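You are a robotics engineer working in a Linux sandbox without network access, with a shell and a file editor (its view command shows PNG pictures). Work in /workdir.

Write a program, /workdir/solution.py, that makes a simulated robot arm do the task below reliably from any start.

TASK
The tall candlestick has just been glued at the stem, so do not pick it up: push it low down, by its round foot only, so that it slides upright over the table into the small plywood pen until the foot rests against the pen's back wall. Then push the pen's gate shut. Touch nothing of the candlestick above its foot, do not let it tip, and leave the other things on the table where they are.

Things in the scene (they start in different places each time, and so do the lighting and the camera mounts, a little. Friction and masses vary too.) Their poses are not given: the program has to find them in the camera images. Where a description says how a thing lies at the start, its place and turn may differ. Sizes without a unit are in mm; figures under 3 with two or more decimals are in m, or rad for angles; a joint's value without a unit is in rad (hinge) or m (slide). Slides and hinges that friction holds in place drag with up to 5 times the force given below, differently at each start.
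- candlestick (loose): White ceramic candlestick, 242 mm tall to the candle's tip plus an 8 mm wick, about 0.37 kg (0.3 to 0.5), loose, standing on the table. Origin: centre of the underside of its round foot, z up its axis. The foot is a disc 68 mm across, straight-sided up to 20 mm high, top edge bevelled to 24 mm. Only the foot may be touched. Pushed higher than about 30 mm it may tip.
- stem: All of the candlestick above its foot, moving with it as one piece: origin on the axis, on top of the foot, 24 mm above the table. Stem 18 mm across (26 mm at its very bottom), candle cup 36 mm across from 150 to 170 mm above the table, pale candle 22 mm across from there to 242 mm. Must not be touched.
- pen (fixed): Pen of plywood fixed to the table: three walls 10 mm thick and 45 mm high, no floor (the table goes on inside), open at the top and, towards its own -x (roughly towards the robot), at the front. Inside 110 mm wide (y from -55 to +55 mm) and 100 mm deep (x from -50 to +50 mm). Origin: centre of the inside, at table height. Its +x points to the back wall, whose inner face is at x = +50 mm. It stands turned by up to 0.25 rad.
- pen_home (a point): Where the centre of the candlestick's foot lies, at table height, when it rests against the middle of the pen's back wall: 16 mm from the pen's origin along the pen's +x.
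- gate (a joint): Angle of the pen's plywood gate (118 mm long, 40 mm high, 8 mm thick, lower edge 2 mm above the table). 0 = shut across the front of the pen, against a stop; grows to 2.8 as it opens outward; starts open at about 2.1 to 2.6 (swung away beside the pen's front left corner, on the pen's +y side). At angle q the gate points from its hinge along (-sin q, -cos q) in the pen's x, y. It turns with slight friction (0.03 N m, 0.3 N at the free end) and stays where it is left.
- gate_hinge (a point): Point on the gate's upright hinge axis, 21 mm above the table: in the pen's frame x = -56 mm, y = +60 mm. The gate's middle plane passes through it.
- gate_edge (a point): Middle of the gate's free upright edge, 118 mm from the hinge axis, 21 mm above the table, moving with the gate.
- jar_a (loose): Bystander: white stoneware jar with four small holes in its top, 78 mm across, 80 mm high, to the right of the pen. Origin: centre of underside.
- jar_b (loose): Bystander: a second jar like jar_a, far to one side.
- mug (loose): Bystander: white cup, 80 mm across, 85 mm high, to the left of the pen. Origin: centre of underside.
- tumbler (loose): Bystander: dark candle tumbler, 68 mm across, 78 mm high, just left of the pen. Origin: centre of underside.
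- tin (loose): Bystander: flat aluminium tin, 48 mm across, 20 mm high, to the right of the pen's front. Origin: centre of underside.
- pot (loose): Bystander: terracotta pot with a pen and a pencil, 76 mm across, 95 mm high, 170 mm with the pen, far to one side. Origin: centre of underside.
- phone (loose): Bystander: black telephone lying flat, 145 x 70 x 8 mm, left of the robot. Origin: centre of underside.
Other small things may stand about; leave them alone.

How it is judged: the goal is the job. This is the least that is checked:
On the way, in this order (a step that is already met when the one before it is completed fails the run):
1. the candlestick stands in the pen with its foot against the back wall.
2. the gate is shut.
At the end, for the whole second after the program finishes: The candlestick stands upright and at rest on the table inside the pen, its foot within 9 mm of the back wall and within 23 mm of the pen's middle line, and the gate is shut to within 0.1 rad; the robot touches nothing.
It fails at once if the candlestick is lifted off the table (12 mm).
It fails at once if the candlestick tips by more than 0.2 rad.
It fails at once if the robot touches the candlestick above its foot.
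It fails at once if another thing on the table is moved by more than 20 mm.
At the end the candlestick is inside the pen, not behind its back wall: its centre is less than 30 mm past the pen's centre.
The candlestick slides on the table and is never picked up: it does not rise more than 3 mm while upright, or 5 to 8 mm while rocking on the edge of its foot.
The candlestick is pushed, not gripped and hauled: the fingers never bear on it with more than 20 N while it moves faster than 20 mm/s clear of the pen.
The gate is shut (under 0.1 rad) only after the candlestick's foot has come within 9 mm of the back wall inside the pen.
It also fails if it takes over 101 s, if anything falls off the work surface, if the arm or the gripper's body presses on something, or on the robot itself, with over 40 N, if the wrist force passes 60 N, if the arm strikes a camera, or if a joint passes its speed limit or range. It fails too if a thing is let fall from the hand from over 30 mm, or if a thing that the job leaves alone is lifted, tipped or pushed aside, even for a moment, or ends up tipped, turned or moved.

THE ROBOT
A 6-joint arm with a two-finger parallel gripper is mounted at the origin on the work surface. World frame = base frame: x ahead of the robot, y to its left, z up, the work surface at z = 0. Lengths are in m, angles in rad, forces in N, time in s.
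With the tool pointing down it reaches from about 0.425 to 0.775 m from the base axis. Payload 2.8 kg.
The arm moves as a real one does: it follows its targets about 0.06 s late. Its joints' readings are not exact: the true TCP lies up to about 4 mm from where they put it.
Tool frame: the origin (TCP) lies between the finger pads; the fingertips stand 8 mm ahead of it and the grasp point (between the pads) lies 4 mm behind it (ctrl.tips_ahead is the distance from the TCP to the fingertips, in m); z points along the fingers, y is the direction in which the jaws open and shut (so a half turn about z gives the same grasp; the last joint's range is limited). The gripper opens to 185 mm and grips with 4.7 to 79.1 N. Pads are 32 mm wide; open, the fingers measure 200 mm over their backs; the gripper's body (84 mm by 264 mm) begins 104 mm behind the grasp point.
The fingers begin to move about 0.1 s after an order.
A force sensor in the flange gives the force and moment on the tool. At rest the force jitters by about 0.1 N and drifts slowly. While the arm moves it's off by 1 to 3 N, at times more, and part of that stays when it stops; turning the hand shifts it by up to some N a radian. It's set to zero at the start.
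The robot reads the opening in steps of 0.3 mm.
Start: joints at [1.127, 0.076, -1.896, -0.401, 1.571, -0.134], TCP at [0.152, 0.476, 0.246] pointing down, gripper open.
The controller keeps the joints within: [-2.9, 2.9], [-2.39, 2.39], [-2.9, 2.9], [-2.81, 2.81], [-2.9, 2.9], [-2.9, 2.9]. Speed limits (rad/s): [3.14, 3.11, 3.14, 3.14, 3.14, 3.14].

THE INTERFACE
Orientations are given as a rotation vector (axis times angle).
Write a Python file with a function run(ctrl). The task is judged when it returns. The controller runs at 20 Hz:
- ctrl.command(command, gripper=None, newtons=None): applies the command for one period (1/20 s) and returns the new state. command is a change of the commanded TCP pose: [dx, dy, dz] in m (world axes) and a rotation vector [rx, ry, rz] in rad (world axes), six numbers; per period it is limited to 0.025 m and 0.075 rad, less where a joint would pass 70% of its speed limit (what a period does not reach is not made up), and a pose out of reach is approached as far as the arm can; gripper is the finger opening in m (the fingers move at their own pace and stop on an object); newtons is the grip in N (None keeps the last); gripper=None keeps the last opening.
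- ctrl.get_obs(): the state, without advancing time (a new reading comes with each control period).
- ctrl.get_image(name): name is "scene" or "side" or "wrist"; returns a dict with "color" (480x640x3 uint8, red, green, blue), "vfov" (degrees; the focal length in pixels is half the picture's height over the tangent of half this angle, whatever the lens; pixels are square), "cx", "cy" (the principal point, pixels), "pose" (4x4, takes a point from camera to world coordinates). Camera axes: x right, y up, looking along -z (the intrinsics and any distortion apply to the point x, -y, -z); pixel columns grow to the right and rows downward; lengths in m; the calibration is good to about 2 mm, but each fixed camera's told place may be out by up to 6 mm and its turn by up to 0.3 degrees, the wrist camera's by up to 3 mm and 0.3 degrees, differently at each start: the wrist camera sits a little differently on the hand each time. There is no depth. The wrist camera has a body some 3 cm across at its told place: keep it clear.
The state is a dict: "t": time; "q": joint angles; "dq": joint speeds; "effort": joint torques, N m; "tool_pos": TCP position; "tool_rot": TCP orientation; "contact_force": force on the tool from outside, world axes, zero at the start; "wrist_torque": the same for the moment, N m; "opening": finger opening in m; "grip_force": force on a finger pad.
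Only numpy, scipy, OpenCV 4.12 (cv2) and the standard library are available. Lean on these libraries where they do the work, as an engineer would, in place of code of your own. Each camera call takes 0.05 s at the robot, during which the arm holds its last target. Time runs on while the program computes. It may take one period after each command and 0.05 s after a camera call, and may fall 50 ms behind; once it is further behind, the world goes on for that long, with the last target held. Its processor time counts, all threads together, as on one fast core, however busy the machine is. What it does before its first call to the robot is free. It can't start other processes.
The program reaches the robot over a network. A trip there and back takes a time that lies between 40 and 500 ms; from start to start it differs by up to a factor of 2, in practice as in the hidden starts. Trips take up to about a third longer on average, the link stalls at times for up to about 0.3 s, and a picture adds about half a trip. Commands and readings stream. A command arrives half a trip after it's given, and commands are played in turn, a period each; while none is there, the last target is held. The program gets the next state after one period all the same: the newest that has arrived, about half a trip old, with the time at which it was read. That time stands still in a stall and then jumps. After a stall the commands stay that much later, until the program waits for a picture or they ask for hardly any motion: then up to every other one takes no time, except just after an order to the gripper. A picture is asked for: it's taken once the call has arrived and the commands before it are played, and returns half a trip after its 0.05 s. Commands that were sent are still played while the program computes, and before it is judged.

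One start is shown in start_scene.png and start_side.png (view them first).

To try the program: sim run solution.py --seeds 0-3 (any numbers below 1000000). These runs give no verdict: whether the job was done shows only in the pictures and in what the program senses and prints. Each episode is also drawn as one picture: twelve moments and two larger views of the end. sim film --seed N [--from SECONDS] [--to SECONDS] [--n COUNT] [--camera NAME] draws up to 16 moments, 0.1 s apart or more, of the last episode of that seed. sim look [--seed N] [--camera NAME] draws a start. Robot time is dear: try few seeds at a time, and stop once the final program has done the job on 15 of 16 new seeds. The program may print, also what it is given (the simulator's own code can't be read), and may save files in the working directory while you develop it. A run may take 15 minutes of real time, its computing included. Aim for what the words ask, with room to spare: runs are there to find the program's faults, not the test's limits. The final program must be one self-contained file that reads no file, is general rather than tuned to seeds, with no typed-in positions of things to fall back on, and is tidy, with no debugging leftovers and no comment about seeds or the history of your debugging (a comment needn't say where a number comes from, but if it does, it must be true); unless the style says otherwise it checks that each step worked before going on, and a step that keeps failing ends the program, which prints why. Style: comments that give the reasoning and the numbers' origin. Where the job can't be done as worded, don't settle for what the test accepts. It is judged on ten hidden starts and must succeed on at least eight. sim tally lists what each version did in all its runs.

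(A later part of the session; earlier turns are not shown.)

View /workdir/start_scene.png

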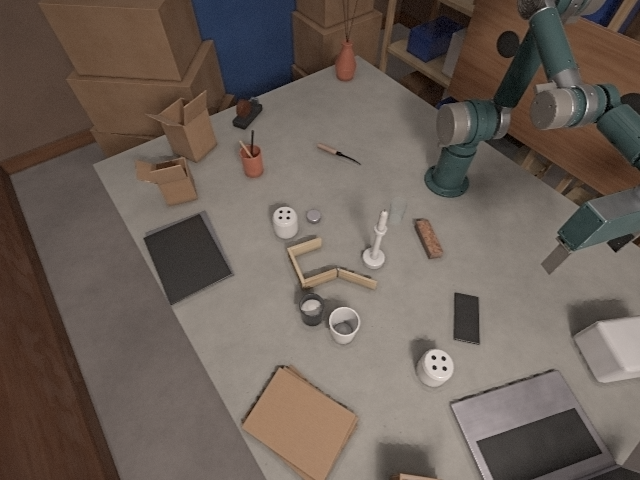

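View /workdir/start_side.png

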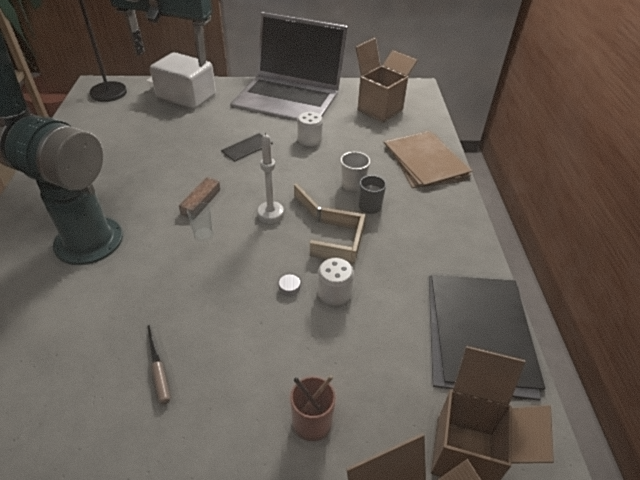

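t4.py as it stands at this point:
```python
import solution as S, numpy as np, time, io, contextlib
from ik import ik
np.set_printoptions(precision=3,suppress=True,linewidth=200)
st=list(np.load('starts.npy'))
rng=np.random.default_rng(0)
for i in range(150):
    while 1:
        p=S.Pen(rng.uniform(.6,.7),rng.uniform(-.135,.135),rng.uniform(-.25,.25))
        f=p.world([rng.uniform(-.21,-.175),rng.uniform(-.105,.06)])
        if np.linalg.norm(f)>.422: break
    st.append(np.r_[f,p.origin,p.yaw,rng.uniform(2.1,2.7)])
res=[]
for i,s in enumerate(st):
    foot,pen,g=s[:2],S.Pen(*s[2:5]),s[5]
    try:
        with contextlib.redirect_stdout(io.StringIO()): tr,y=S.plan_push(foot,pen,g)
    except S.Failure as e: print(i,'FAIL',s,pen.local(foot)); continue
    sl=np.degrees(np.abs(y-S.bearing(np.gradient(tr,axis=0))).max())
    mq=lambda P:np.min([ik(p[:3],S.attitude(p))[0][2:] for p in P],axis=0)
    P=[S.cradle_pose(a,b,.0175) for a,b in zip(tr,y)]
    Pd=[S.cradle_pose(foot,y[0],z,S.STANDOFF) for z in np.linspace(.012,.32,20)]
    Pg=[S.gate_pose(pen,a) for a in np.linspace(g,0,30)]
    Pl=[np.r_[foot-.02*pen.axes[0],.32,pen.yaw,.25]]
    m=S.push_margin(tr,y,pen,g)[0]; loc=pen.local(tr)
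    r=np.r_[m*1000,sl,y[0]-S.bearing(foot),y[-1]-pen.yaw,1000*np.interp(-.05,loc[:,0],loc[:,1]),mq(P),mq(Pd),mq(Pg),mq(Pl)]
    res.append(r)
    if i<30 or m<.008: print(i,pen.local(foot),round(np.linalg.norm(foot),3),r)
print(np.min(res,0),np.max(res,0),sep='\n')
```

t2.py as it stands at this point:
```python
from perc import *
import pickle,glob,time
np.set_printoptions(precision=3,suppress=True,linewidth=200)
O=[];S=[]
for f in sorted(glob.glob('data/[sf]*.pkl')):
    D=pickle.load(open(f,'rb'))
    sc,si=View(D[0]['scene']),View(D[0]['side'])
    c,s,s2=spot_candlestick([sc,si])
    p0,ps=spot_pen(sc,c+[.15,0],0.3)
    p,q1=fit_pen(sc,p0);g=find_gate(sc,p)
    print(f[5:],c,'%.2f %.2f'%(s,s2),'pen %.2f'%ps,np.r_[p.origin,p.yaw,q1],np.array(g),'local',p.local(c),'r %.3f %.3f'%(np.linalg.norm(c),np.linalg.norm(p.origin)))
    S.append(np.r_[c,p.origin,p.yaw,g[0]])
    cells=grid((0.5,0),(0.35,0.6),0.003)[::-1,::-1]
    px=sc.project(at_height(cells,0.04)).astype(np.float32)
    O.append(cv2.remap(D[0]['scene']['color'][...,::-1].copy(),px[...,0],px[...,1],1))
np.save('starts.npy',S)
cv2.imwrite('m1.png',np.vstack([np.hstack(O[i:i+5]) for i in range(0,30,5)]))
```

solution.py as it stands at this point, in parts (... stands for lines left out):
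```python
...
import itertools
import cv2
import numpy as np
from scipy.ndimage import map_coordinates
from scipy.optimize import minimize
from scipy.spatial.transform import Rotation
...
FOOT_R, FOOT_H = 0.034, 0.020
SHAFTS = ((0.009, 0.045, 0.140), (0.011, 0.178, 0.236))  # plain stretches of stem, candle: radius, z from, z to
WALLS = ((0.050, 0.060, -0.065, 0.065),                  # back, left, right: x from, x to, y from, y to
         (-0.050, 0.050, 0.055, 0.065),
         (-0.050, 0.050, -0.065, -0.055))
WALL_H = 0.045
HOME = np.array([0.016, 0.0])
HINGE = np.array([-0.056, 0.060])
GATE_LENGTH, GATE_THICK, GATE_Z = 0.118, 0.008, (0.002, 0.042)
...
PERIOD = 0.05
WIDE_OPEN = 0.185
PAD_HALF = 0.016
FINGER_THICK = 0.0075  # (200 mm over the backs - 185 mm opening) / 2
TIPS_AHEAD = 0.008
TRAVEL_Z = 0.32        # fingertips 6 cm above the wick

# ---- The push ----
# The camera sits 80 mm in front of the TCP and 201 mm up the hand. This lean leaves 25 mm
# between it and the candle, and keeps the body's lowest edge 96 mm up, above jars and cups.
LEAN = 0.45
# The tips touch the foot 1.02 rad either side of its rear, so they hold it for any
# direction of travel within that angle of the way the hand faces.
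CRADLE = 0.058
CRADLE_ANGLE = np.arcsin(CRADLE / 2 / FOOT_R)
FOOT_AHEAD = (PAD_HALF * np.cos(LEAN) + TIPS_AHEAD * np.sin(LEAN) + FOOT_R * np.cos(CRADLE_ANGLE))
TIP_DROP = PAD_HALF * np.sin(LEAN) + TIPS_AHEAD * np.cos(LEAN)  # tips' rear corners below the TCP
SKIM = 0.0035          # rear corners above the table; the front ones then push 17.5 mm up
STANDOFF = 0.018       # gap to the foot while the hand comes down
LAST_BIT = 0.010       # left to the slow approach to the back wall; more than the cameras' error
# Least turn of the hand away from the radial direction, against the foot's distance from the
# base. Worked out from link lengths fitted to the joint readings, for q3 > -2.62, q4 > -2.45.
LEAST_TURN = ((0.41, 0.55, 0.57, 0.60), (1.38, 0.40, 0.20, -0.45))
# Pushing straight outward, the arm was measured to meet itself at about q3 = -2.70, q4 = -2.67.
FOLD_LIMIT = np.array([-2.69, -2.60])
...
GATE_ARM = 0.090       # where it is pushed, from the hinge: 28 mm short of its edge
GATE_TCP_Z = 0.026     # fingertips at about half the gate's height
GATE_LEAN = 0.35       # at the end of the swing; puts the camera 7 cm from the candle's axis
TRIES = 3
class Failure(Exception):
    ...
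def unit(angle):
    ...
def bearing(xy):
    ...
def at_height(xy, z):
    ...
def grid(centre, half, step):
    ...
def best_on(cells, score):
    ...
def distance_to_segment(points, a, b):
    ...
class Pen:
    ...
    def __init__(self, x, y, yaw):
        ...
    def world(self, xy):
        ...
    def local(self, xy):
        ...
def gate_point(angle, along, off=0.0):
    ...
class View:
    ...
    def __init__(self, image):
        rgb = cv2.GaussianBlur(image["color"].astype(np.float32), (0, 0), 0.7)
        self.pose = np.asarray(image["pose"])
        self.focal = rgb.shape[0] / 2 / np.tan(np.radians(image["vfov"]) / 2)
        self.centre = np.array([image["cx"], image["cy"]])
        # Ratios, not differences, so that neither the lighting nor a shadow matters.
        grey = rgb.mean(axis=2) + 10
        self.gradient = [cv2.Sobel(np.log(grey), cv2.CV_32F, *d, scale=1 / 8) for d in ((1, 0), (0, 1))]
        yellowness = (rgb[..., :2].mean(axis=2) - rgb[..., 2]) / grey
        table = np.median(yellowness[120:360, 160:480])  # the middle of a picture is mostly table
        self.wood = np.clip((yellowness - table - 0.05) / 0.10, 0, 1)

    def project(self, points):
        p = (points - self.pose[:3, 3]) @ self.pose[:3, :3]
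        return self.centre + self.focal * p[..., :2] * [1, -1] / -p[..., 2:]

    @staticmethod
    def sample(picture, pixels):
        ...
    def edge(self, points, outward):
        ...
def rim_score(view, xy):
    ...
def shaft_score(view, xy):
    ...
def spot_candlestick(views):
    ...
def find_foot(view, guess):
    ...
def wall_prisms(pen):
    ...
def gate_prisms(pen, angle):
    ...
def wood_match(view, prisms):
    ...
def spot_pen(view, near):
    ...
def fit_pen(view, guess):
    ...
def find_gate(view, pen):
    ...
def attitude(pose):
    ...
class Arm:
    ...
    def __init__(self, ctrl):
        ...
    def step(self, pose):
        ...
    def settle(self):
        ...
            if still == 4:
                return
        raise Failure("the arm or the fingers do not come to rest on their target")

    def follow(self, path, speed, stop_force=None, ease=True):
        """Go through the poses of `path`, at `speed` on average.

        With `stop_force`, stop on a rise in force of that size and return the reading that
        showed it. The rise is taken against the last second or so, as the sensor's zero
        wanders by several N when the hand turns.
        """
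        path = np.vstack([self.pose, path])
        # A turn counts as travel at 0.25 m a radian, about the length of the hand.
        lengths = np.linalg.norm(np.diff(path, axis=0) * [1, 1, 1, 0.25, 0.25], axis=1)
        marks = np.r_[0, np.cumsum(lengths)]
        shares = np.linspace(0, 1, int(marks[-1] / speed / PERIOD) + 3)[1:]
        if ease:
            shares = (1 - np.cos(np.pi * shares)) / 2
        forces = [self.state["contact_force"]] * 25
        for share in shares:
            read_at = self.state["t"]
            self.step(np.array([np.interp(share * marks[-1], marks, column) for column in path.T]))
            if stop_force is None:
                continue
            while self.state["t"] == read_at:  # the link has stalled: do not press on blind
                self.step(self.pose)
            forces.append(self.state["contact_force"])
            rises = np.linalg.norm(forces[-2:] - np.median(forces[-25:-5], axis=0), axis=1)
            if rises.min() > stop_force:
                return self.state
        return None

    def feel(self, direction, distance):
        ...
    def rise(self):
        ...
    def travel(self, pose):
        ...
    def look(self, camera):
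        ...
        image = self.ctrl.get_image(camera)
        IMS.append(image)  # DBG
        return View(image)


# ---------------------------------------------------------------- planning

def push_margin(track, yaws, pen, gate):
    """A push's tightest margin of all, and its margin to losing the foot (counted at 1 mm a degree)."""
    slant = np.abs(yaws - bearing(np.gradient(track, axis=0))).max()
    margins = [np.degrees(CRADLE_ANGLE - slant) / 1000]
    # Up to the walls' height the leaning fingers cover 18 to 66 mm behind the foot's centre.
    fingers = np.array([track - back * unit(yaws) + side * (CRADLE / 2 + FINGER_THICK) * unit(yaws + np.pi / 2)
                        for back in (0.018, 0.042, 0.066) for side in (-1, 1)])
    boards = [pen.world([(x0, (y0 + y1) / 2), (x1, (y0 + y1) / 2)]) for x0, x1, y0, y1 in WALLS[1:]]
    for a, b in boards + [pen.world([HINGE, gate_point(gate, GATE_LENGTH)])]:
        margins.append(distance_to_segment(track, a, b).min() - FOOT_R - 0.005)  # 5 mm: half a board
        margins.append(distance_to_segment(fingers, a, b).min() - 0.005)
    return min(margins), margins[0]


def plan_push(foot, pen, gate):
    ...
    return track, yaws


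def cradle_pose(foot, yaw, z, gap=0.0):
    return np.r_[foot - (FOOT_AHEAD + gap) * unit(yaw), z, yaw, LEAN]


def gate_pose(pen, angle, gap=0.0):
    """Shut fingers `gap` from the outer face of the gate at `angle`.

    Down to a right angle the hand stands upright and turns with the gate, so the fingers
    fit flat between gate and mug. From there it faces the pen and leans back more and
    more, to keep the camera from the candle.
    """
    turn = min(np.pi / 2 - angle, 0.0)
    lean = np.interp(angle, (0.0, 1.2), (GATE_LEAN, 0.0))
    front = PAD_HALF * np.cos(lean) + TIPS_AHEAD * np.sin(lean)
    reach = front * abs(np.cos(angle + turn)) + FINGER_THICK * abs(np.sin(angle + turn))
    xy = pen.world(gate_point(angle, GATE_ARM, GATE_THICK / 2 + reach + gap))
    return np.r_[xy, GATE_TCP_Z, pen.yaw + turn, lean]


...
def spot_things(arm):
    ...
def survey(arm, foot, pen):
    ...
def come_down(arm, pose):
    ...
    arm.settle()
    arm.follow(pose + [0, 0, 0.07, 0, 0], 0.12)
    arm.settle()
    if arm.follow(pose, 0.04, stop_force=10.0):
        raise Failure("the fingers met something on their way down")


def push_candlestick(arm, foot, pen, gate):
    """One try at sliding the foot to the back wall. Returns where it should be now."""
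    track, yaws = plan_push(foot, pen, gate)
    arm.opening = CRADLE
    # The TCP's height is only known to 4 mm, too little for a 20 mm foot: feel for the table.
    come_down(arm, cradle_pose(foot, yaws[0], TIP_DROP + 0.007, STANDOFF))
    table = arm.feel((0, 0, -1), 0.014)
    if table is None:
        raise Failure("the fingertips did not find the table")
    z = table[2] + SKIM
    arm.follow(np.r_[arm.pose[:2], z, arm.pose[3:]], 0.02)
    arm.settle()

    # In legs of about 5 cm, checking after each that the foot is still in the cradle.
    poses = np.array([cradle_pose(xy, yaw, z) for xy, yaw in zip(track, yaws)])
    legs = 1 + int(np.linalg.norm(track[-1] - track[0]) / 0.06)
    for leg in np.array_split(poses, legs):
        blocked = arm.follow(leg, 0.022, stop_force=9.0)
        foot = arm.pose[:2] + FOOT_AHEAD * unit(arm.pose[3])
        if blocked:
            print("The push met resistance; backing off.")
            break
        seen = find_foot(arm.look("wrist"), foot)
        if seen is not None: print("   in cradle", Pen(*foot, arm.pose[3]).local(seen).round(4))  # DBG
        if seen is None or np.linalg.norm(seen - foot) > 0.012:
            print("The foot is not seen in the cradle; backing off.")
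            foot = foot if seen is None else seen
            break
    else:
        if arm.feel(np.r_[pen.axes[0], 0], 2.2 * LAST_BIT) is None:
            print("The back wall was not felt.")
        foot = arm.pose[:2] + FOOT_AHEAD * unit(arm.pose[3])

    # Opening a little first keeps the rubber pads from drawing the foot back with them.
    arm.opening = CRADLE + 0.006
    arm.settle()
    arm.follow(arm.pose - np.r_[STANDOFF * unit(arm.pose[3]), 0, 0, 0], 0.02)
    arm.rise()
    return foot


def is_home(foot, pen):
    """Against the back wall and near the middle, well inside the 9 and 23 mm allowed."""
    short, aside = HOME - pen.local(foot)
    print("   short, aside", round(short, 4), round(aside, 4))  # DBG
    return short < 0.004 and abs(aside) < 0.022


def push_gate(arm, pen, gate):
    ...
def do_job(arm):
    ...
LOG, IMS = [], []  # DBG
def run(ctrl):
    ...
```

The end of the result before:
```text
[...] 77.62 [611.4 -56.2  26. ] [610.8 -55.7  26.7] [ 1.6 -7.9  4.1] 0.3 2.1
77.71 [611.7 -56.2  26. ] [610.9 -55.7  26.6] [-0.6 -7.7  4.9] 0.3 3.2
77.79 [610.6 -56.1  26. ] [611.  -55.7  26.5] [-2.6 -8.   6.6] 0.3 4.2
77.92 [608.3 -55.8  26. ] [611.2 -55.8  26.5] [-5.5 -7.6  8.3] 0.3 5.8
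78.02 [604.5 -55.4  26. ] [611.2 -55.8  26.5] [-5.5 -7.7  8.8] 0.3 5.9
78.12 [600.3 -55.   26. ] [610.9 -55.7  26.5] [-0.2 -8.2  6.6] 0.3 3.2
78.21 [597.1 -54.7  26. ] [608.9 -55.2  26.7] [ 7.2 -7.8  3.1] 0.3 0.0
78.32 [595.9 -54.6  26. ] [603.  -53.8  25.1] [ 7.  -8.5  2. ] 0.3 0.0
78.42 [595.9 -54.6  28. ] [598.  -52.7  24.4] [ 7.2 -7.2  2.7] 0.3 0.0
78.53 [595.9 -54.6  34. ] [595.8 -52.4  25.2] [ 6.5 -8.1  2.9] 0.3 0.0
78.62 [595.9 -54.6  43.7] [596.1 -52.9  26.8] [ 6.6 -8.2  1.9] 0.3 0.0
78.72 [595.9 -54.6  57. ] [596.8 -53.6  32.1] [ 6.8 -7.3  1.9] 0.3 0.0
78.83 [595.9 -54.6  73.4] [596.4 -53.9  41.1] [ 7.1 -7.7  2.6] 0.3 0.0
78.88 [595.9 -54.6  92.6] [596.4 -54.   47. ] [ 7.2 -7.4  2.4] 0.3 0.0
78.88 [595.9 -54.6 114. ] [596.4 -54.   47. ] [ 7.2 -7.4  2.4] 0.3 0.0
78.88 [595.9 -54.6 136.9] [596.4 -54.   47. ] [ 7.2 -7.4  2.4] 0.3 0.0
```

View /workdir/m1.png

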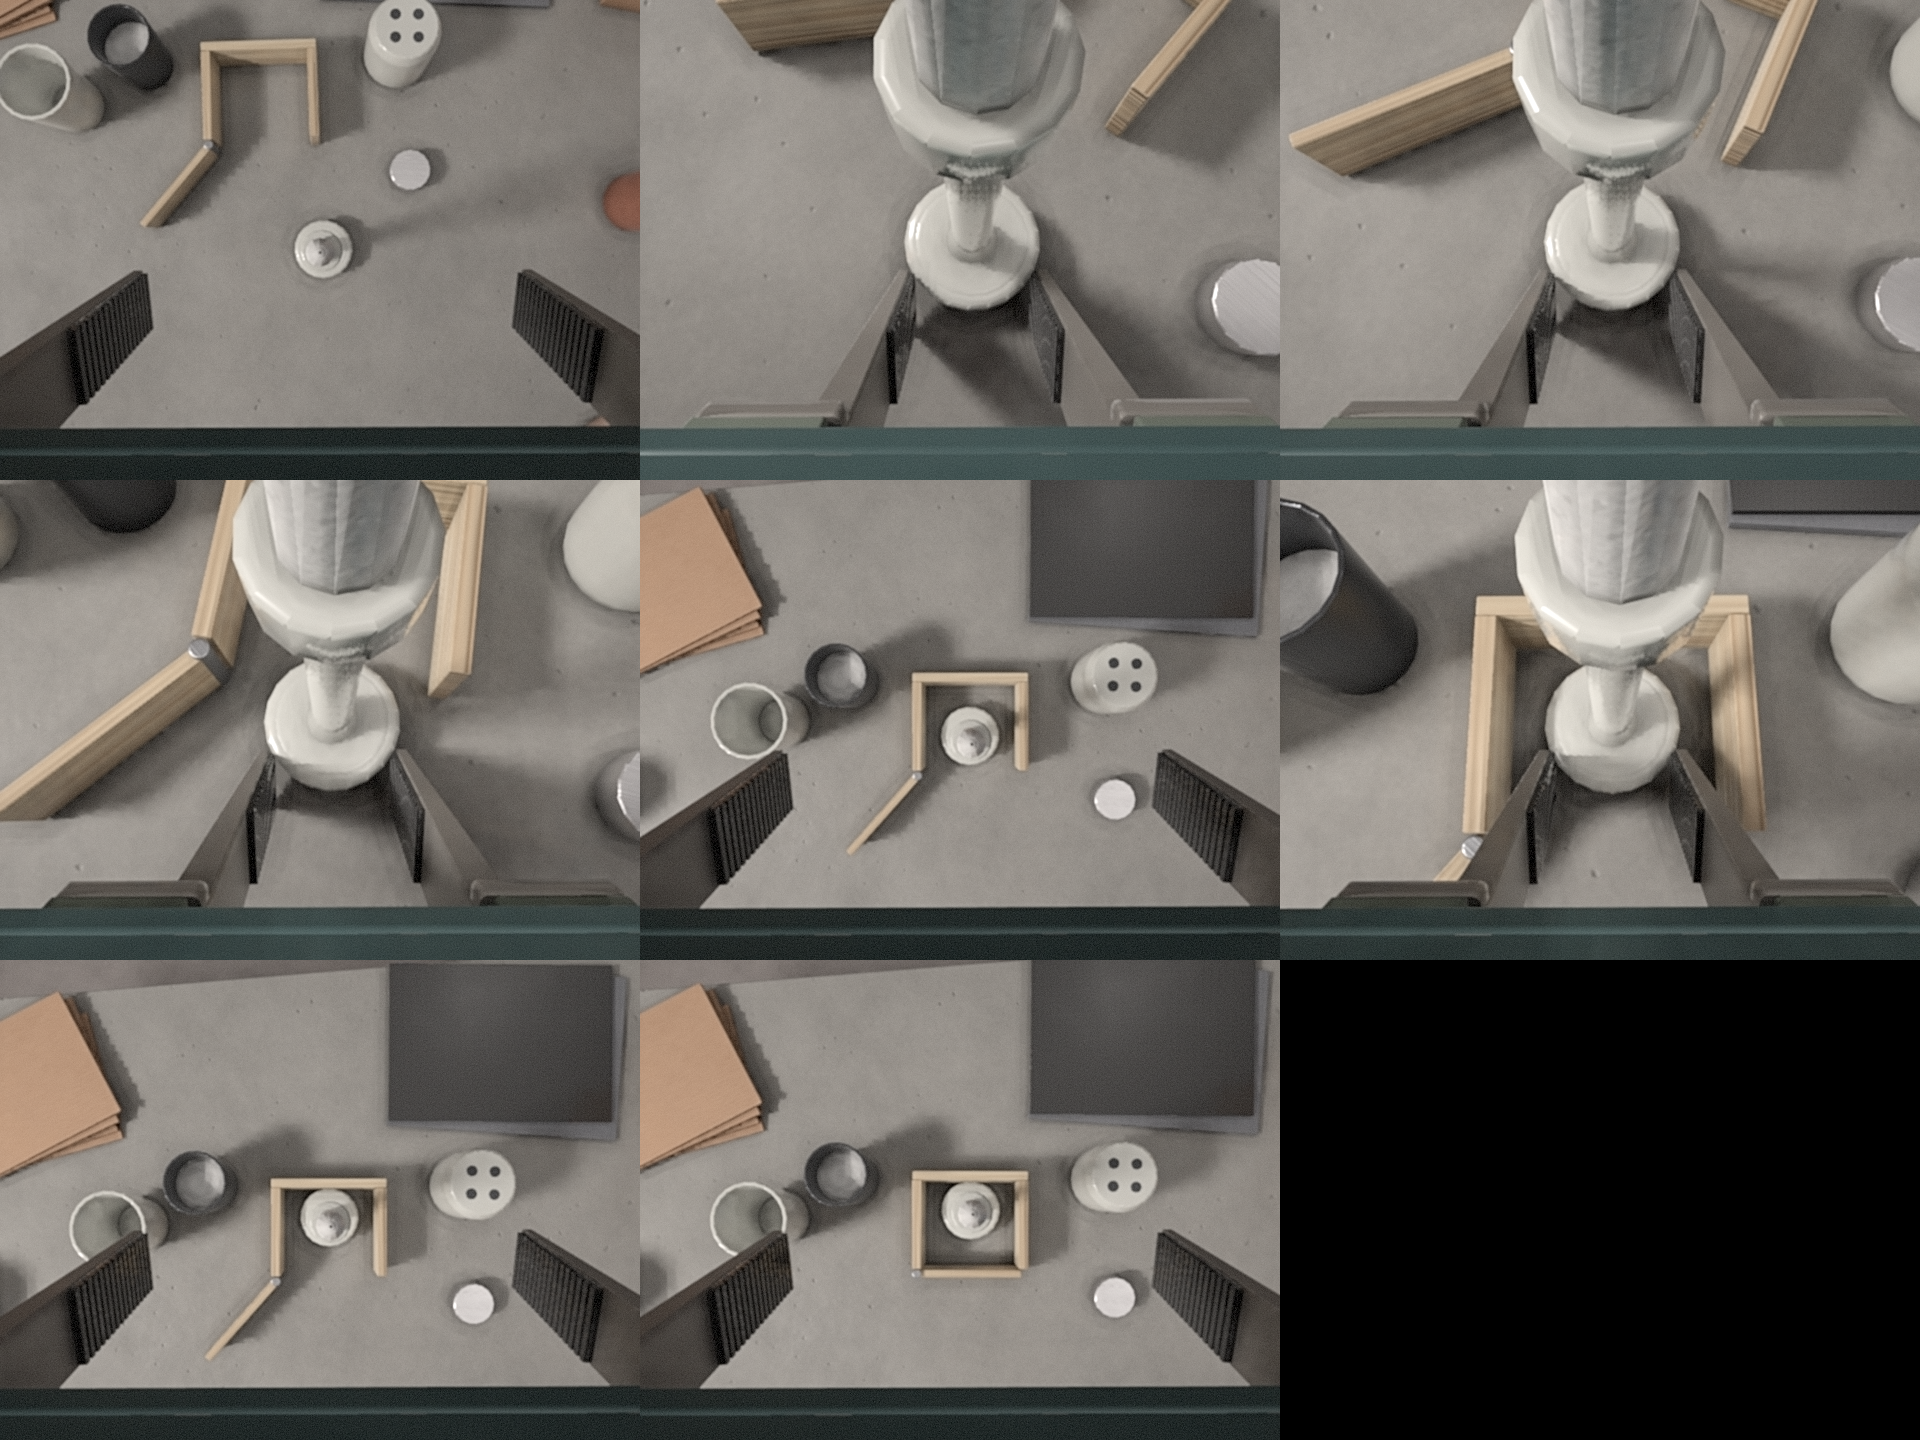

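```bash
cd /workdir; python3 - <<'E'
import solution as S,pickle,numpy as np,cv2
L,I=pickle.load(open('data/r537665.pkl','rb'))
O=[]
for k in (2,8,9):
    v=S.View(I[k]);p=S.fit_pen(v,S.Pen(.688,-.033,-.07));g=S.find_gate(v,p)
    u=v.project(S.at_height(p.world([-.02,0.02]),.04)).astype(int)-90; u=np.maximum(u,0)
    c=I[k]['color'].astype(np.float32)
    col=[]
    for im in (I[k]['color'][...,::-1],cv2.cvtColor((v.wood*255).astype('u1'),8),cv2.cvtColor(np.clip((c[...,:2].mean(2)-c[...,2])*5,0,255).astype('u1'),8)):
        im=cv2.resize(im[u[1]:u[1]+180,u[0]:u[0]+180],None,fx=3.5,fy=3.5)
        for xy,h in S.wall_prisms(p)+S.gate_prisms(p,g):
            cv2.polylines(im,[cv2.convexHull(((v.project(S.at_height(xy,h[1]))-u+.5)*3.5).astype(np.int32))],True,(0,0,255))
        col.append(im)
    O.append(np.vstack(col))
cv2.imwrite('m1.png',np.hstack(O))
E
```

View /workdir/m1.png

```text
   pen [ 0.6865 -0.0321 -0.0746] 0.89
   gate 2.29 [1.32497e+03 8.60000e-01]
   pen [ 0.6861 -0.0337 -0.0638] 0.76
   gate 2.31 [229.04   0.64]
   pen [ 0.6858 -0.0342 -0.0683] 0.77
   gate -0.06 [857.16   0.86]
```

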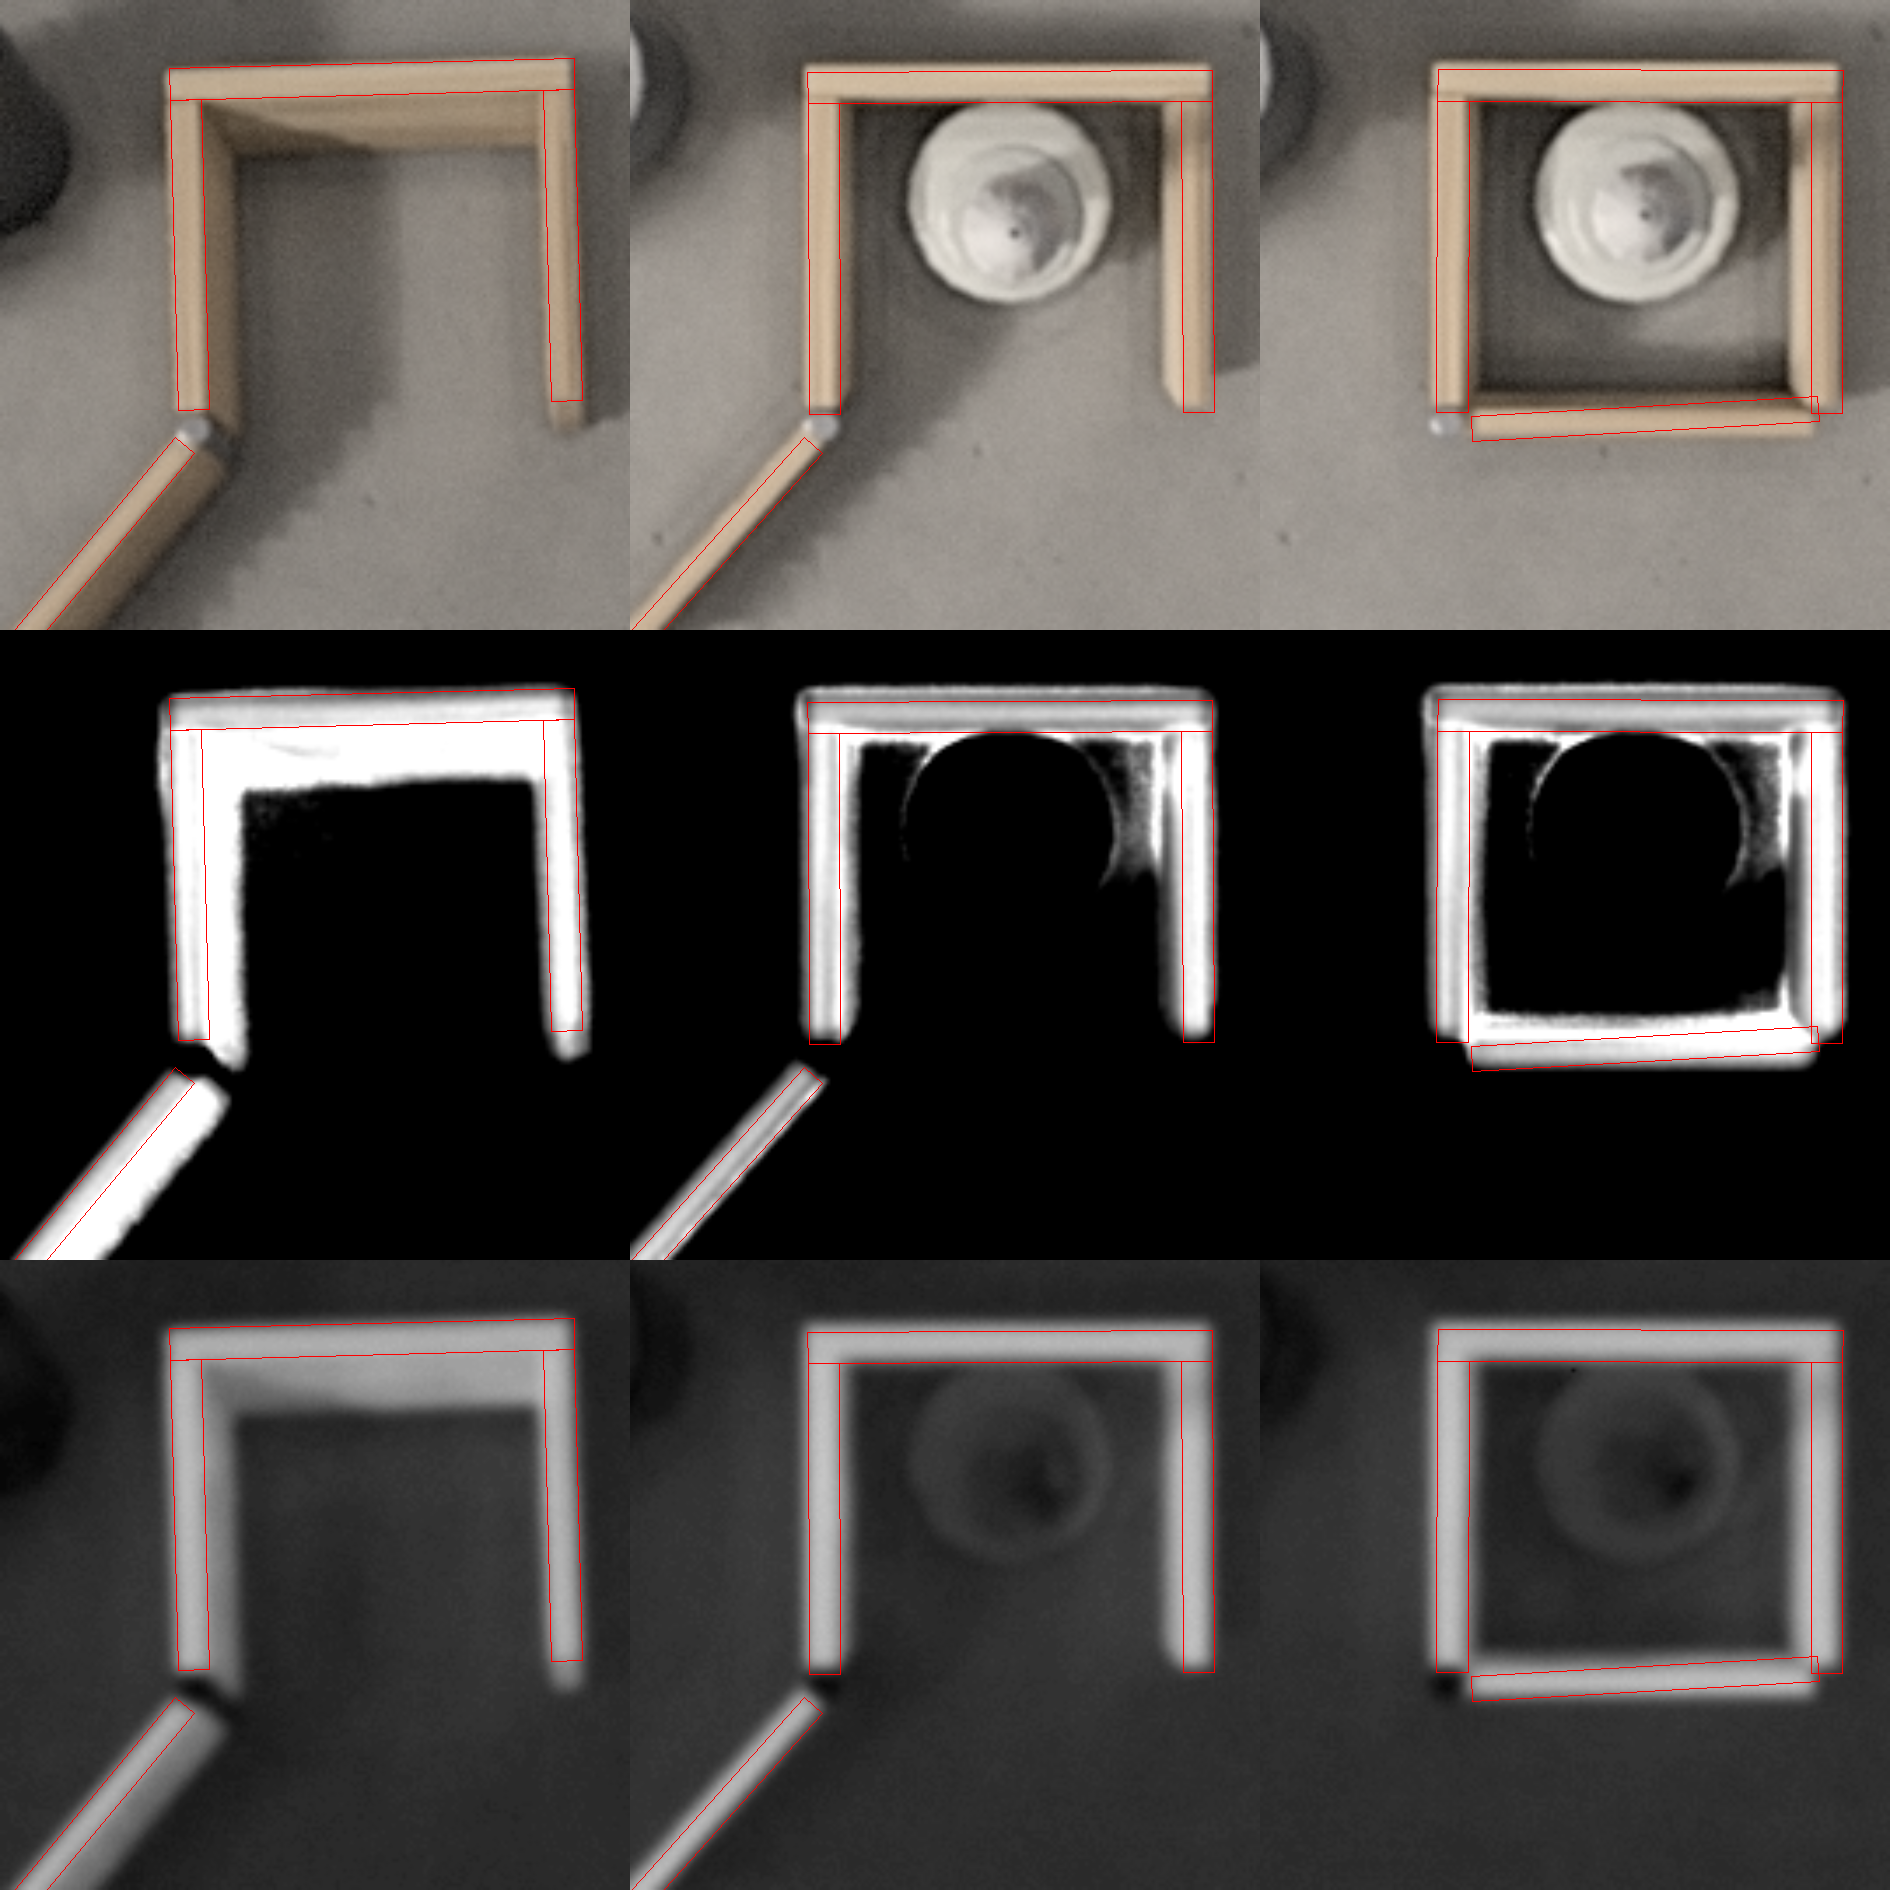

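```bash
cd /workdir; python3 - <<'E'
s=open('solution.py').read()
def rep(a,b):
    global s
    assert s.count(a)==1,a
    s=s.replace(a,b)
def between(a,b,new):
    global s
    i=s.index(a); j=s.index(b,i); s=s[:i]+new+s[j:]
between("        # Ratios, not differences","    def project",'''        grey = rgb.mean(axis=2)
        # Edges of the log image are equally strong in light and in shadow.
        self.gradient = [cv2.Sobel(np.log(grey + 10), cv2.CV_32F, *d, scale=1 / 8) for d in ((1, 0), (0, 1))]
        # Lit plywood is yellower than the table by 0.15 of the table's brightness or more.
        # The middle of a picture is mostly table.
        yellow, middle = rgb[..., :2].mean(axis=2) - rgb[..., 2], np.s_[120:360, 160:480]
        self.wood = np.clip((yellow - np.median(yellow[middle])) / (0.15 * np.median(grey[middle])), 0, 1)

''')
between("# The tips touch the foot 1.02","TIP_DROP",'''# A cradle is given by the angle either side of the foot's rear at which the tips touch it.
# It holds the foot for any direction of travel within that angle of the way the hand faces.
# A wide one wedges, and then drags the foot up and down with the hand, so it is used only
# as long as the hand has to push at a slant.
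NARROW, WIDEST = 0.55, 1.02  # openings of 36 and 58 mm
SPARE_ANGLE = 0.24           # how much wider than the slant a cradle is set
''')
rep("STANDOFF = 0.018       # gap to the foot while the hand comes down","STANDOFF = 0.015       # gap to the foot while the hand comes down\nSEAT = 0.005           # first pushed straight ahead by this, the camera's error, to seat it in the cradle")
rep('''        With `stop_force`, stop on a rise in force of that size and return the reading that
        showed it.''','''        With `stop_force`, stop when the force against the motion rises by that much, and return
        the reading that showed it.''')
rep('''            read_at = self.state["t"]
''','''            read_at, before = self.state["t"], self.pose[:3]
''')
rep('''                continue
            while''','''                continue
            ahead = self.pose[:3] - before
            ahead /= np.linalg.norm(ahead) + 1e-12
            while''')
rep("rises = np.linalg.norm(forces[-2:] - np.median(forces[-25:-5], axis=0), axis=1)","rises = (np.median(forces[-25:-5], axis=0) - forces[-2:]) @ ahead")
between("def push_margin","def gate_pose",'''def foot_ahead(cradle):
    """From the TCP to the centre of the cradled foot."""
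    return PAD_HALF * np.cos(LEAN) + TIPS_AHEAD * np.sin(LEAN) + FOOT_R * np.cos(cradle)


def cradle_opening(cradle):
    return 2 * FOOT_R * np.sin(cradle)


def cradle_pose(foot, yaw, cradle, z, gap=0.0):
    return np.r_[foot - (foot_ahead(cradle) + gap) * unit(yaw), z, yaw, LEAN]


def heading(track):
    return bearing(np.gradient(track, axis=0))


def plywood_clearance(track, yaws, cradle, pen, gate):
    """The least gap of foot and fingers to the side walls and the gate during a push."""
    # Up to the walls' height, the leaning fingers reach 48 mm back from their front corners.
    backs = FOOT_R * np.cos(cradle) + np.array([0.0, 0.024, 0.048])
    half_width = cradle_opening(cradle) / 2 + FINGER_THICK
    fingers = np.array([track - back * unit(yaws) + side * half_width * unit(yaws + np.pi / 2)
                        for back in backs for side in (-1, 1)])
    boards = [[(x0, (y0 + y1) / 2), (x1, (y0 + y1) / 2)] for x0, x1, y0, y1 in WALLS[1:]]
    boards.append([HINGE, gate_point(gate, GATE_LENGTH)])
    return min(min(distance_to_segment(track, a, b).min() - FOOT_R, distance_to_segment(fingers, a, b).min())
               for a, b in pen.world(boards)) - 0.005  # half a board's thickness


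def least_turn(xy):
    return np.interp(np.linalg.norm(xy, axis=-1), *LEAST_TURN)


def plan_push(foot, pen, gate):
    """The foot's track to just short of the back wall, with the hand's yaw and cradle along it.

    Tries Bezier curves that end along the pen's middle line, with the hand coming from
    either side, and keeps the one with the most room to spare.
    """
    end = pen.world(HOME - [LAST_BIT, 0])
    if pen.local(foot)[0] > HOME[0] - 3 * LAST_BIT:  # all but home: straight on
        track = np.linspace(foot, foot + max((end - foot) @ pen.axes[0], 0) * pen.axes[0], 5)
        return track, np.full(5, pen.yaw), np.full(5, NARROW)
    t = np.linspace(0, 1, 50)[:, None]
    plans = []
    for side, swerve, lead, tail in itertools.product(
            (-1, 1), np.arange(-1.0, 1.01, 0.125), (0.15, 0.3), (0.2, 0.35, 0.5, 0.65)):
        start = foot + SEAT * unit(bearing(foot) + side * least_turn(foot))
        span = np.linalg.norm(end - start)
        first = start + lead * span * unit(bearing(end - start) + swerve)
        second = end - tail * span * pen.axes[0]
        track = (1 - t) ** 3 * start + 3 * (1 - t) ** 2 * t * first + 3 * (1 - t) * t ** 2 * second + t ** 3 * end
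        # Face along the track, unless the arm needs the hand turned further to the side.
        yaws = bearing(track) + side * np.maximum(side * (heading(track) - bearing(track)), least_turn(track))
        slants = np.abs(yaws - heading(track))
        cradle = np.clip(slants.max() + SPARE_ANGLE, NARROW, WIDEST)
        hold = np.degrees(WIDEST - slants.max()) / 1000  # a degree counts as a millimetre
        margin = min(hold, plywood_clearance(track, yaws, cradle, pen, gate))
        # Of pushes with much the same margin, prefer the squarer one and the one with less turning.
        plans.append((margin + 0.2 * hold - 0.008 * np.ptp(yaws), margin, track, yaws, slants, cradle))
    _, margin, track, yaws, slants, cradle = max(plans, key=lambda plan: plan[0])
    print("   margin", round(margin, 4), "turn", round(yaws[0] - bearing(foot), 2), "slant", slants.max().round(2), "cradle", round(cradle, 2))  # DBG
    if margin < 0:
        raise Failure("there is no clear way to push the candlestick into the pen")
    slant_to_come = np.maximum.accumulate(slants[::-1])[::-1]
    return track, yaws, np.where(slant_to_come + SPARE_ANGLE > NARROW, cradle, NARROW)


''')
between("def push_candlestick","def is_home",'''def let_go(arm, distance):
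    """Back away from the foot; opening a little first keeps the pads from drawing it along."""
    arm.opening += 0.006
    arm.settle()
    arm.follow(arm.pose - np.r_[distance * unit(arm.pose[3]), 0, 0, 0], 0.015)


def push_candlestick(arm, foot, pen, gate):
    """One try at sliding the foot to the back wall. Returns where it should be now."""
    track, yaws, cradles = plan_push(foot, pen, gate)
    cradle = cradles[0]
    arm.opening = cradle_opening(cradle)
    # The TCP's height is only known to 4 mm, too little for a 20 mm foot: feel for the table.
    come_down(arm, cradle_pose(foot, yaws[0], cradle, TIP_DROP + 0.007, STANDOFF))
    table = arm.feel((0, 0, -1), 0.014)
    if table is None:
        raise Failure("the fingertips did not find the table")
    z = table[2] + SKIM
    arm.follow(np.r_[arm.pose[:2], z, arm.pose[3:]], 0.02)
    arm.settle()

    # In legs of up to 7 cm, checking after each that the foot is still in the cradle.
    legs = 1 + int(np.linalg.norm(track[-1] - track[0]) / 0.07)
    for leg in np.array_split(np.arange(len(track)), legs):
        if cradles[leg[0]] < cradle - 0.1:
            # Narrow the cradle clear of the foot, so that the jaws never close on it.
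            let_go(arm, foot_ahead(NARROW) - foot_ahead(cradle) + 0.007)
            cradle, arm.opening = NARROW, cradle_opening(NARROW)
            arm.settle()
        blocked = arm.follow([cradle_pose(track[i], yaws[i], cradle, z) for i in leg], 0.018, stop_force=8.0)
        foot = arm.pose[:2] + foot_ahead(cradle) * unit(arm.pose[3])
        if blocked:
            print("The push met resistance; backing off.")
            break
        seen = find_foot(arm.look("wrist"), foot)
        if seen is not None: print("   in cradle", Pen(*foot, arm.pose[3]).local(seen).round(4), round(cradle, 2))  # DBG
        if seen is None or np.linalg.norm(seen - foot) > 0.014:
            print("The foot is not seen in the cradle; backing off.")
            foot = foot if seen is None else seen
            break
    else:
        if arm.feel(np.r_[pen.axes[0], 0], 2.2 * LAST_BIT) is None:
            print("The back wall was not felt.")
        foot = arm.pose[:2] + foot_ahead(cradle) * unit(arm.pose[3])
    let_go(arm, STANDOFF)
    arm.rise()
    return foot


''')
open('solution.py','w').write(s)

s=open('t4.py').read()
s=s.replace("tr,y=S","tr,y,c=S").replace("S.cradle_pose(a,b,.0175) for a,b in zip(tr,y)","S.cradle_pose(a,b,cc,.0175,.007*(k>0 and c[k-1]>cc)) for k,(a,b,cc) in enumerate(zip(tr,y,c))").replace("y[0],z,","y[0],c[0],z,").replace("S.push_margin(tr,y,pen,g)[0]","S.plywood_clearance(tr,y,c[0],pen,g)").replace("r=np.r_[m*1000,sl,","r=np.r_[m*1000,sl,c[0],(c>S.NARROW).sum(),")
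open('t4.py','w').write(s)
E
python3 t4.py
cat > t5.py <<'E'
import solution as S,pickle,numpy as np,glob,io,contextlib
np.set_printoptions(precision=4,suppress=True,linewidth=200)
for f in sorted(glob.glob('data/[sf]*.pkl')):
    D=pickle.load(open(f,'rb')); sc,si=S.View(D[0]['scene']),S.View(D[0]['side'])
    c,s=S.spot_candlestick([sc,si]); p,ps=S.spot_pen(sc,c); print(f,c,round(s,2),p.origin,round(p.yaw,2),round(ps,2))
    if len(D)>1:
        w=S.View(D[1]['wrist']); p=S.fit_pen(w,p); S.find_gate(w,p)
L,I=pickle.load(open('data/r537665.pkl','rb'))
for k in (2,8,9):
  for x in (.68,.688,.695):
    v=S.View(I[k]);p=S.fit_pen(v,S.Pen(x,-.033,-.07));g=S.find_gate(v,p)
E
python3 t5.py
```

```text
0 [-0.199  0.028] 0.539 [19.718  0.     0.55   0.    -0.821 -0.002  0.978 -2.401 -2.058 -2.468 -2.104 -2.095 -1.747 -1.922 -0.552]
1 [-0.189 -0.097] 0.488 [17.19   0.     0.55   0.     0.924  0.007 -3.233 -2.582 -2.307 -2.61  -1.919 -2.235 -1.874 -2.097 -0.562]
2 [-0.196  0.004] 0.507 [20.641  6.114  0.55   0.    -0.68   0.001 -0.358 -2.557 -2.455 -2.65  -2.468 -2.167 -1.819 -2.033 -0.575]
3 [-0.191  0.018] 0.497 [20.963 26.078  0.695 26.    -0.753  0.    -0.037 -2.566 -2.485 -2.646 -2.41  -2.19  -1.798 -2.077 -0.572]
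4 [-0.201  0.035] 0.513 [19.963  0.     0.55   0.    -1.035 -0.002  0.803 -2.407 -2.138 -2.441 -1.888 -2.21  -1.848 -1.977 -0.532]
5 [-0.18   0.001] 0.442 [19.631 32.98   0.816 33.    -1.15   0.003 -1.308 -2.604 -2.473 -2.614 -1.986 -2.452 -2.119 -2.176 -0.519]
6 [-0.184  0.007] 0.44 [18.003 40.301  0.943 35.    -1.165  0.004 -2.142 -2.603 -2.489 -2.612 -1.973 -2.438 -2.084 -2.195 -0.522]
7 [-0.209 -0.08 ] 0.469 [18.843  3.568  0.55   0.     0.958  0.004 -1.96  -2.634 -2.392 -2.655 -1.925 -2.261 -1.882 -2.13  -0.527]
8 [-0.194  0.009] 0.496 [20.86  23.42   0.649 21.    -0.756  0.    -0.141 -2.569 -2.48  -2.648 -2.41  -2.193 -1.831 -2.081 -0.585]
9 [-0.197  0.023] 0.432 [17.171 47.537  1.02  38.    -1.223  0.003 -1.395 -2.602 -2.47  -2.605 -1.905 -2.402 -1.992 -2.202 -0.485]
10 [-0.195 -0.09 ] 0.428 [18.481 25.826  0.691 39.     1.254  0.005 -2.285 -2.631 -2.438 -2.588 -1.503 -2.399 -2.052 -2.215 -0.495]
11 [-0.201 -0.036] 0.47 [20.84  19.253  0.576  3.     0.949  0.    -0.16  -2.645 -2.422 -2.656 -1.938 -2.266 -1.885 -2.134 -0.543]
12 [-0.19  -0.074] 0.512 [18.326  0.     0.55   0.     0.964  0.005 -2.361 -2.471 -2.189 -2.499 -1.764 -2.187 -1.799 -2.028 -0.556]
13 [-0.186  0.022] 0.514 [20.785  0.     0.55   0.    -0.663 -0.     0.152 -2.537 -2.374 -2.631 -2.448 -2.183 -1.835 -2.026 -0.588]
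14 [-0.193  0.061] 0.457 [19.487 16.526  0.55   0.    -1.041 -0.002  1.141 -2.606 -2.455 -2.632 -2.115 -2.343 -1.957 -2.164 -0.545]
15 [-0.213 -0.04 ] 0.428 [19.686 40.396  0.945 36.     1.251 -0.001  0.258 -2.623 -2.454 -2.592 -1.525 -2.358 -1.999 -2.215 -0.497]
16 [-0.184 -0.086] 0.451 [18.117 18.835  0.569 33.     1.085  0.005 -2.527 -2.634 -2.419 -2.63  -1.736 -2.345 -1.995 -2.175 -0.536]
17 [-0.193  0.026] 0.431 [20.694 33.644  0.827 38.    -1.231  0.001 -0.32  -2.604 -2.485 -2.602 -1.88  -2.451 -2.103 -2.208 -0.509]
18 [-0.193  0.005] 0.486 [20.678 17.237  0.55   0.    -0.833  0.001 -0.33  -2.585 -2.455 -2.65  -2.348 -2.252 -1.902 -2.089 -0.568]
19 [-0.198  0.049] 0.463 [20.661 21.304  0.612 27.    -0.998  0.     0.218 -2.602 -2.487 -2.636 -2.169 -2.285 -1.887 -2.152 -0.546]
20 [-0.195 -0.032] 0.474 [20.956 18.064  0.555  1.     0.923 -0.    -0.049 -2.644 -2.421 -2.66  -1.977 -2.275 -1.892 -2.126 -0.546]
21 [-0.184 -0.07 ] 0.457 [18.513  9.286  0.55   0.     1.044  0.004 -2.237 -2.634 -2.409 -2.639 -1.795 -2.401 -2.015 -2.149 -0.504]
22 [-0.19   0.023] 0.493 [20.56  27.594  0.722 26.    -0.78   0.001 -0.474 -2.57  -2.479 -2.646 -2.388 -2.2   -1.782 -2.078 -0.553]
23 [-0.203  0.019] 0.472 [20.967 23.476  0.65  26.    -0.931  0.    -0.033 -2.595 -2.478 -2.642 -2.246 -2.26  -1.9   -2.131 -0.564]
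24 [-0.195 -0.033] 0.436 [20.958 34.149  0.836 37.     1.193 -0.    -0.046 -2.627 -2.425 -2.605 -1.596 -2.411 -2.035 -2.196 -0.495]
25 [-0.189  0.003] 0.432 [12.914 45.707  1.02  35.     1.226 -0.01   5.594 -2.621 -2.439 -2.599 -1.565 -2.441 -2.035 -2.199 -0.477]
26 [-0.184 -0.103] 0.462 [17.699 16.54   0.55   0.     1.007  0.006 -2.869 -2.634 -2.422 -2.646 -1.851 -2.25  -1.895 -2.149 -0.552]
27 [-0.198 -0.035] 0.475 [20.633 18.88   0.57  22.     0.915 -0.001  0.345 -2.634 -2.422 -2.661 -1.989 -2.253 -1.881 -2.127 -0.555]
28 [-0.21   0.003] 0.49 [20.573 30.625  0.774 24.    -0.805  0.001 -0.468 -2.572 -2.488 -2.643 -2.366 -2.155 -1.795 -2.096 -0.579]
29 [-0.174  0.038] 0.514 [20.777 13.847  0.55   0.    -0.632  0.     0.177 -2.547 -2.455 -2.648 -2.494 -2.154 -1.695 -2.016 -0.541]
[10.032  0.     0.55   0.    -1.283 -0.01  -8.982 -2.645 -2.489 -2.677 -2.494 -2.51  -2.184 -2.221 -0.597]
[20.99  52.478  1.02  42.     1.431  0.015  5.594 -2.222 -1.958 -2.191 -1.101 -2.088 -1.665 -1.85  -0.394]
data/f516062.pkl [0.51  0.172] 0.87 [0.696 0.1  ] -0.25 0.74
data/f516922.pkl [ 0.478 -0.088] 0.87 [ 0.674 -0.004] -0.1 0.73
data/f520664.pkl [0.49 0.14] 0.82 [0.69 0.11] -0.15 0.74
data/f521844.pkl [ 0.498 -0.032] 0.82 [ 0.686 -0.046] -0.0 0.71
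data/f522247.pkl [0.474 0.2  ] 0.85 [0.662 0.13 ] -0.2 0.78
data/f524191.pkl [0.426 0.124] 0.86 [0.606 0.114] -0.1 0.75
data/f526096.pkl [ 0.438 -0.012] 0.87 [ 0.624 -0.048] -0.2 0.73
data/f526259.pkl [ 0.466 -0.068] 0.89 [0.67 0.02] -0.0 0.74
data/f528896.pkl [0.498 0.024] 0.84 [0.692 0.006] -0.1 0.73
data/f529822.pkl [0.43  0.016] 0.83 [0.63  0.018] 0.1 0.75
data/f532448.pkl [ 0.422 -0.06 ] 0.84 [ 0.636 -0.002] -0.2 0.75
data/f532890.pkl [ 0.462 -0.076] 0.87 [ 0.664 -0.05 ] -0.05 0.72
data/f534523.pkl [ 0.506 -0.068] 0.75 [0.69  0.028] 0.1 0.77
data/f535610.pkl [0.514 0.048] 0.89 [ 0.686 -0.006] -0.25 0.72
data/f541208.pkl [0.458 0.032] 0.86 [ 0.654 -0.03 ] -0.05 0.74
data/f541971.pkl [ 0.426 -0.02 ] 0.89 [ 0.638 -0.002] -0.15 0.73
data/f544410.pkl [ 0.45  -0.056] 0.87 [ 0.642 -0.01 ] -0.25 0.74
data/f547671.pkl [0.422 0.076] 0.83 [0.616 0.052] -0.0 0.75
data/f554992.pkl [0.478 0.1  ] 0.78 [0.672 0.068] -0.2 0.77
data/f555235.pkl [0.462 0.052] 0.87 [0.67 0.03] 0.05 0.71
data/s0.pkl [ 0.474 -0.036] 0.86 [0.666 0.004] 0.05 0.74
   pen [0.6638 0.0029 0.0486] 0.85
   gate 2.15 [697.12   0.77]
data/s1.pkl [ 0.426 -0.172] 0.84 [ 0.616 -0.134] -0.2 0.7
   pen [ 0.6157 -0.1433 -0.1986] 0.96
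   gate 2.39 [756.84   0.96]
data/s2.pkl [0.494 0.032] 0.88 [0.69 0.06] 0.25 0.76
   pen [0.6811 0.06   0.2311] 0.85
   gate 2.24 [1141.05    0.86]
data/s3.pkl [ 0.474 -0.016] 0.9 [ 0.662 -0.076] -0.2 0.7
   pen [ 0.6663 -0.0728 -0.2005] 0.94
   gate 2.4 [788.13   0.88]
data/s4.pkl [ 0.434 -0.064] 0.87 [ 0.636 -0.044] -0.1 0.71
   pen [ 0.6357 -0.0406 -0.1009] 0.9
   gate 2.12 [784.8    0.87]
data/s5.pkl [ 0.422 -0.088] 0.76 [ 0.612 -0.092] -0.05 0.73
   pen [ 0.6059 -0.0956 -0.053 ] 0.93
   gate 2.58 [634.75   0.88]
data/s6.pkl [0.462 0.044] 0.82 [0.654 0.122] -0.15 0.75
   pen [ 0.6554  0.1226 -0.1271] 0.91
   gate 2.25 [1009.68    0.77]
data/s7.pkl [0.474 0.052] 0.87 [0.662 0.118] 0.15 0.77
   pen [0.6537 0.121  0.1452] 0.85
   gate 0.19 [-717.57    0.02]
data/s8.pkl [ 0.49 -0.04] 0.89 [ 0.69 -0.08] -0.2 0.71
   pen [ 0.6875 -0.0788 -0.1699] 0.92
   gate 2.35 [756.33   0.84]
data/s9.pkl [ 0.514 -0.04 ] 0.88 [ 0.696 -0.046] 0.15 0.7
   pen [ 0.6991 -0.0494  0.1429] 0.93
   gate 2.45 [888.73   0.9 ]
   pen [ 0.6879 -0.0305 -0.0799] 0.89
   gate 2.27 [989.94   0.77]
   pen [ 0.6879 -0.0303 -0.0803] 0.89
   gate 2.27 [986.69   0.77]
   pen [ 0.6879 -0.0304 -0.0794] 0.89
   gate 2.27 [989.     0.77]
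   pen [ 0.6886 -0.0324 -0.0727] 0.91
   gate 2.28 [615.92   0.88]
   pen [ 0.6884 -0.0326 -0.0696] 0.91
   gate 2.29 [619.75   0.88]
   pen [ 0.6886 -0.0325 -0.0646] 0.91
   gate 2.3 [623.32   0.88]
   pen [ 0.6883 -0.0324 -0.067 ] 0.92
   gate 0.01 [865.36   0.86]
   pen [ 0.6883 -0.0324 -0.0673] 0.92
   gate 0.01 [864.77   0.86]
   pen [ 0.6884 -0.0324 -0.0661] 0.92
   gate 0.01 [866.06   0.86]
```

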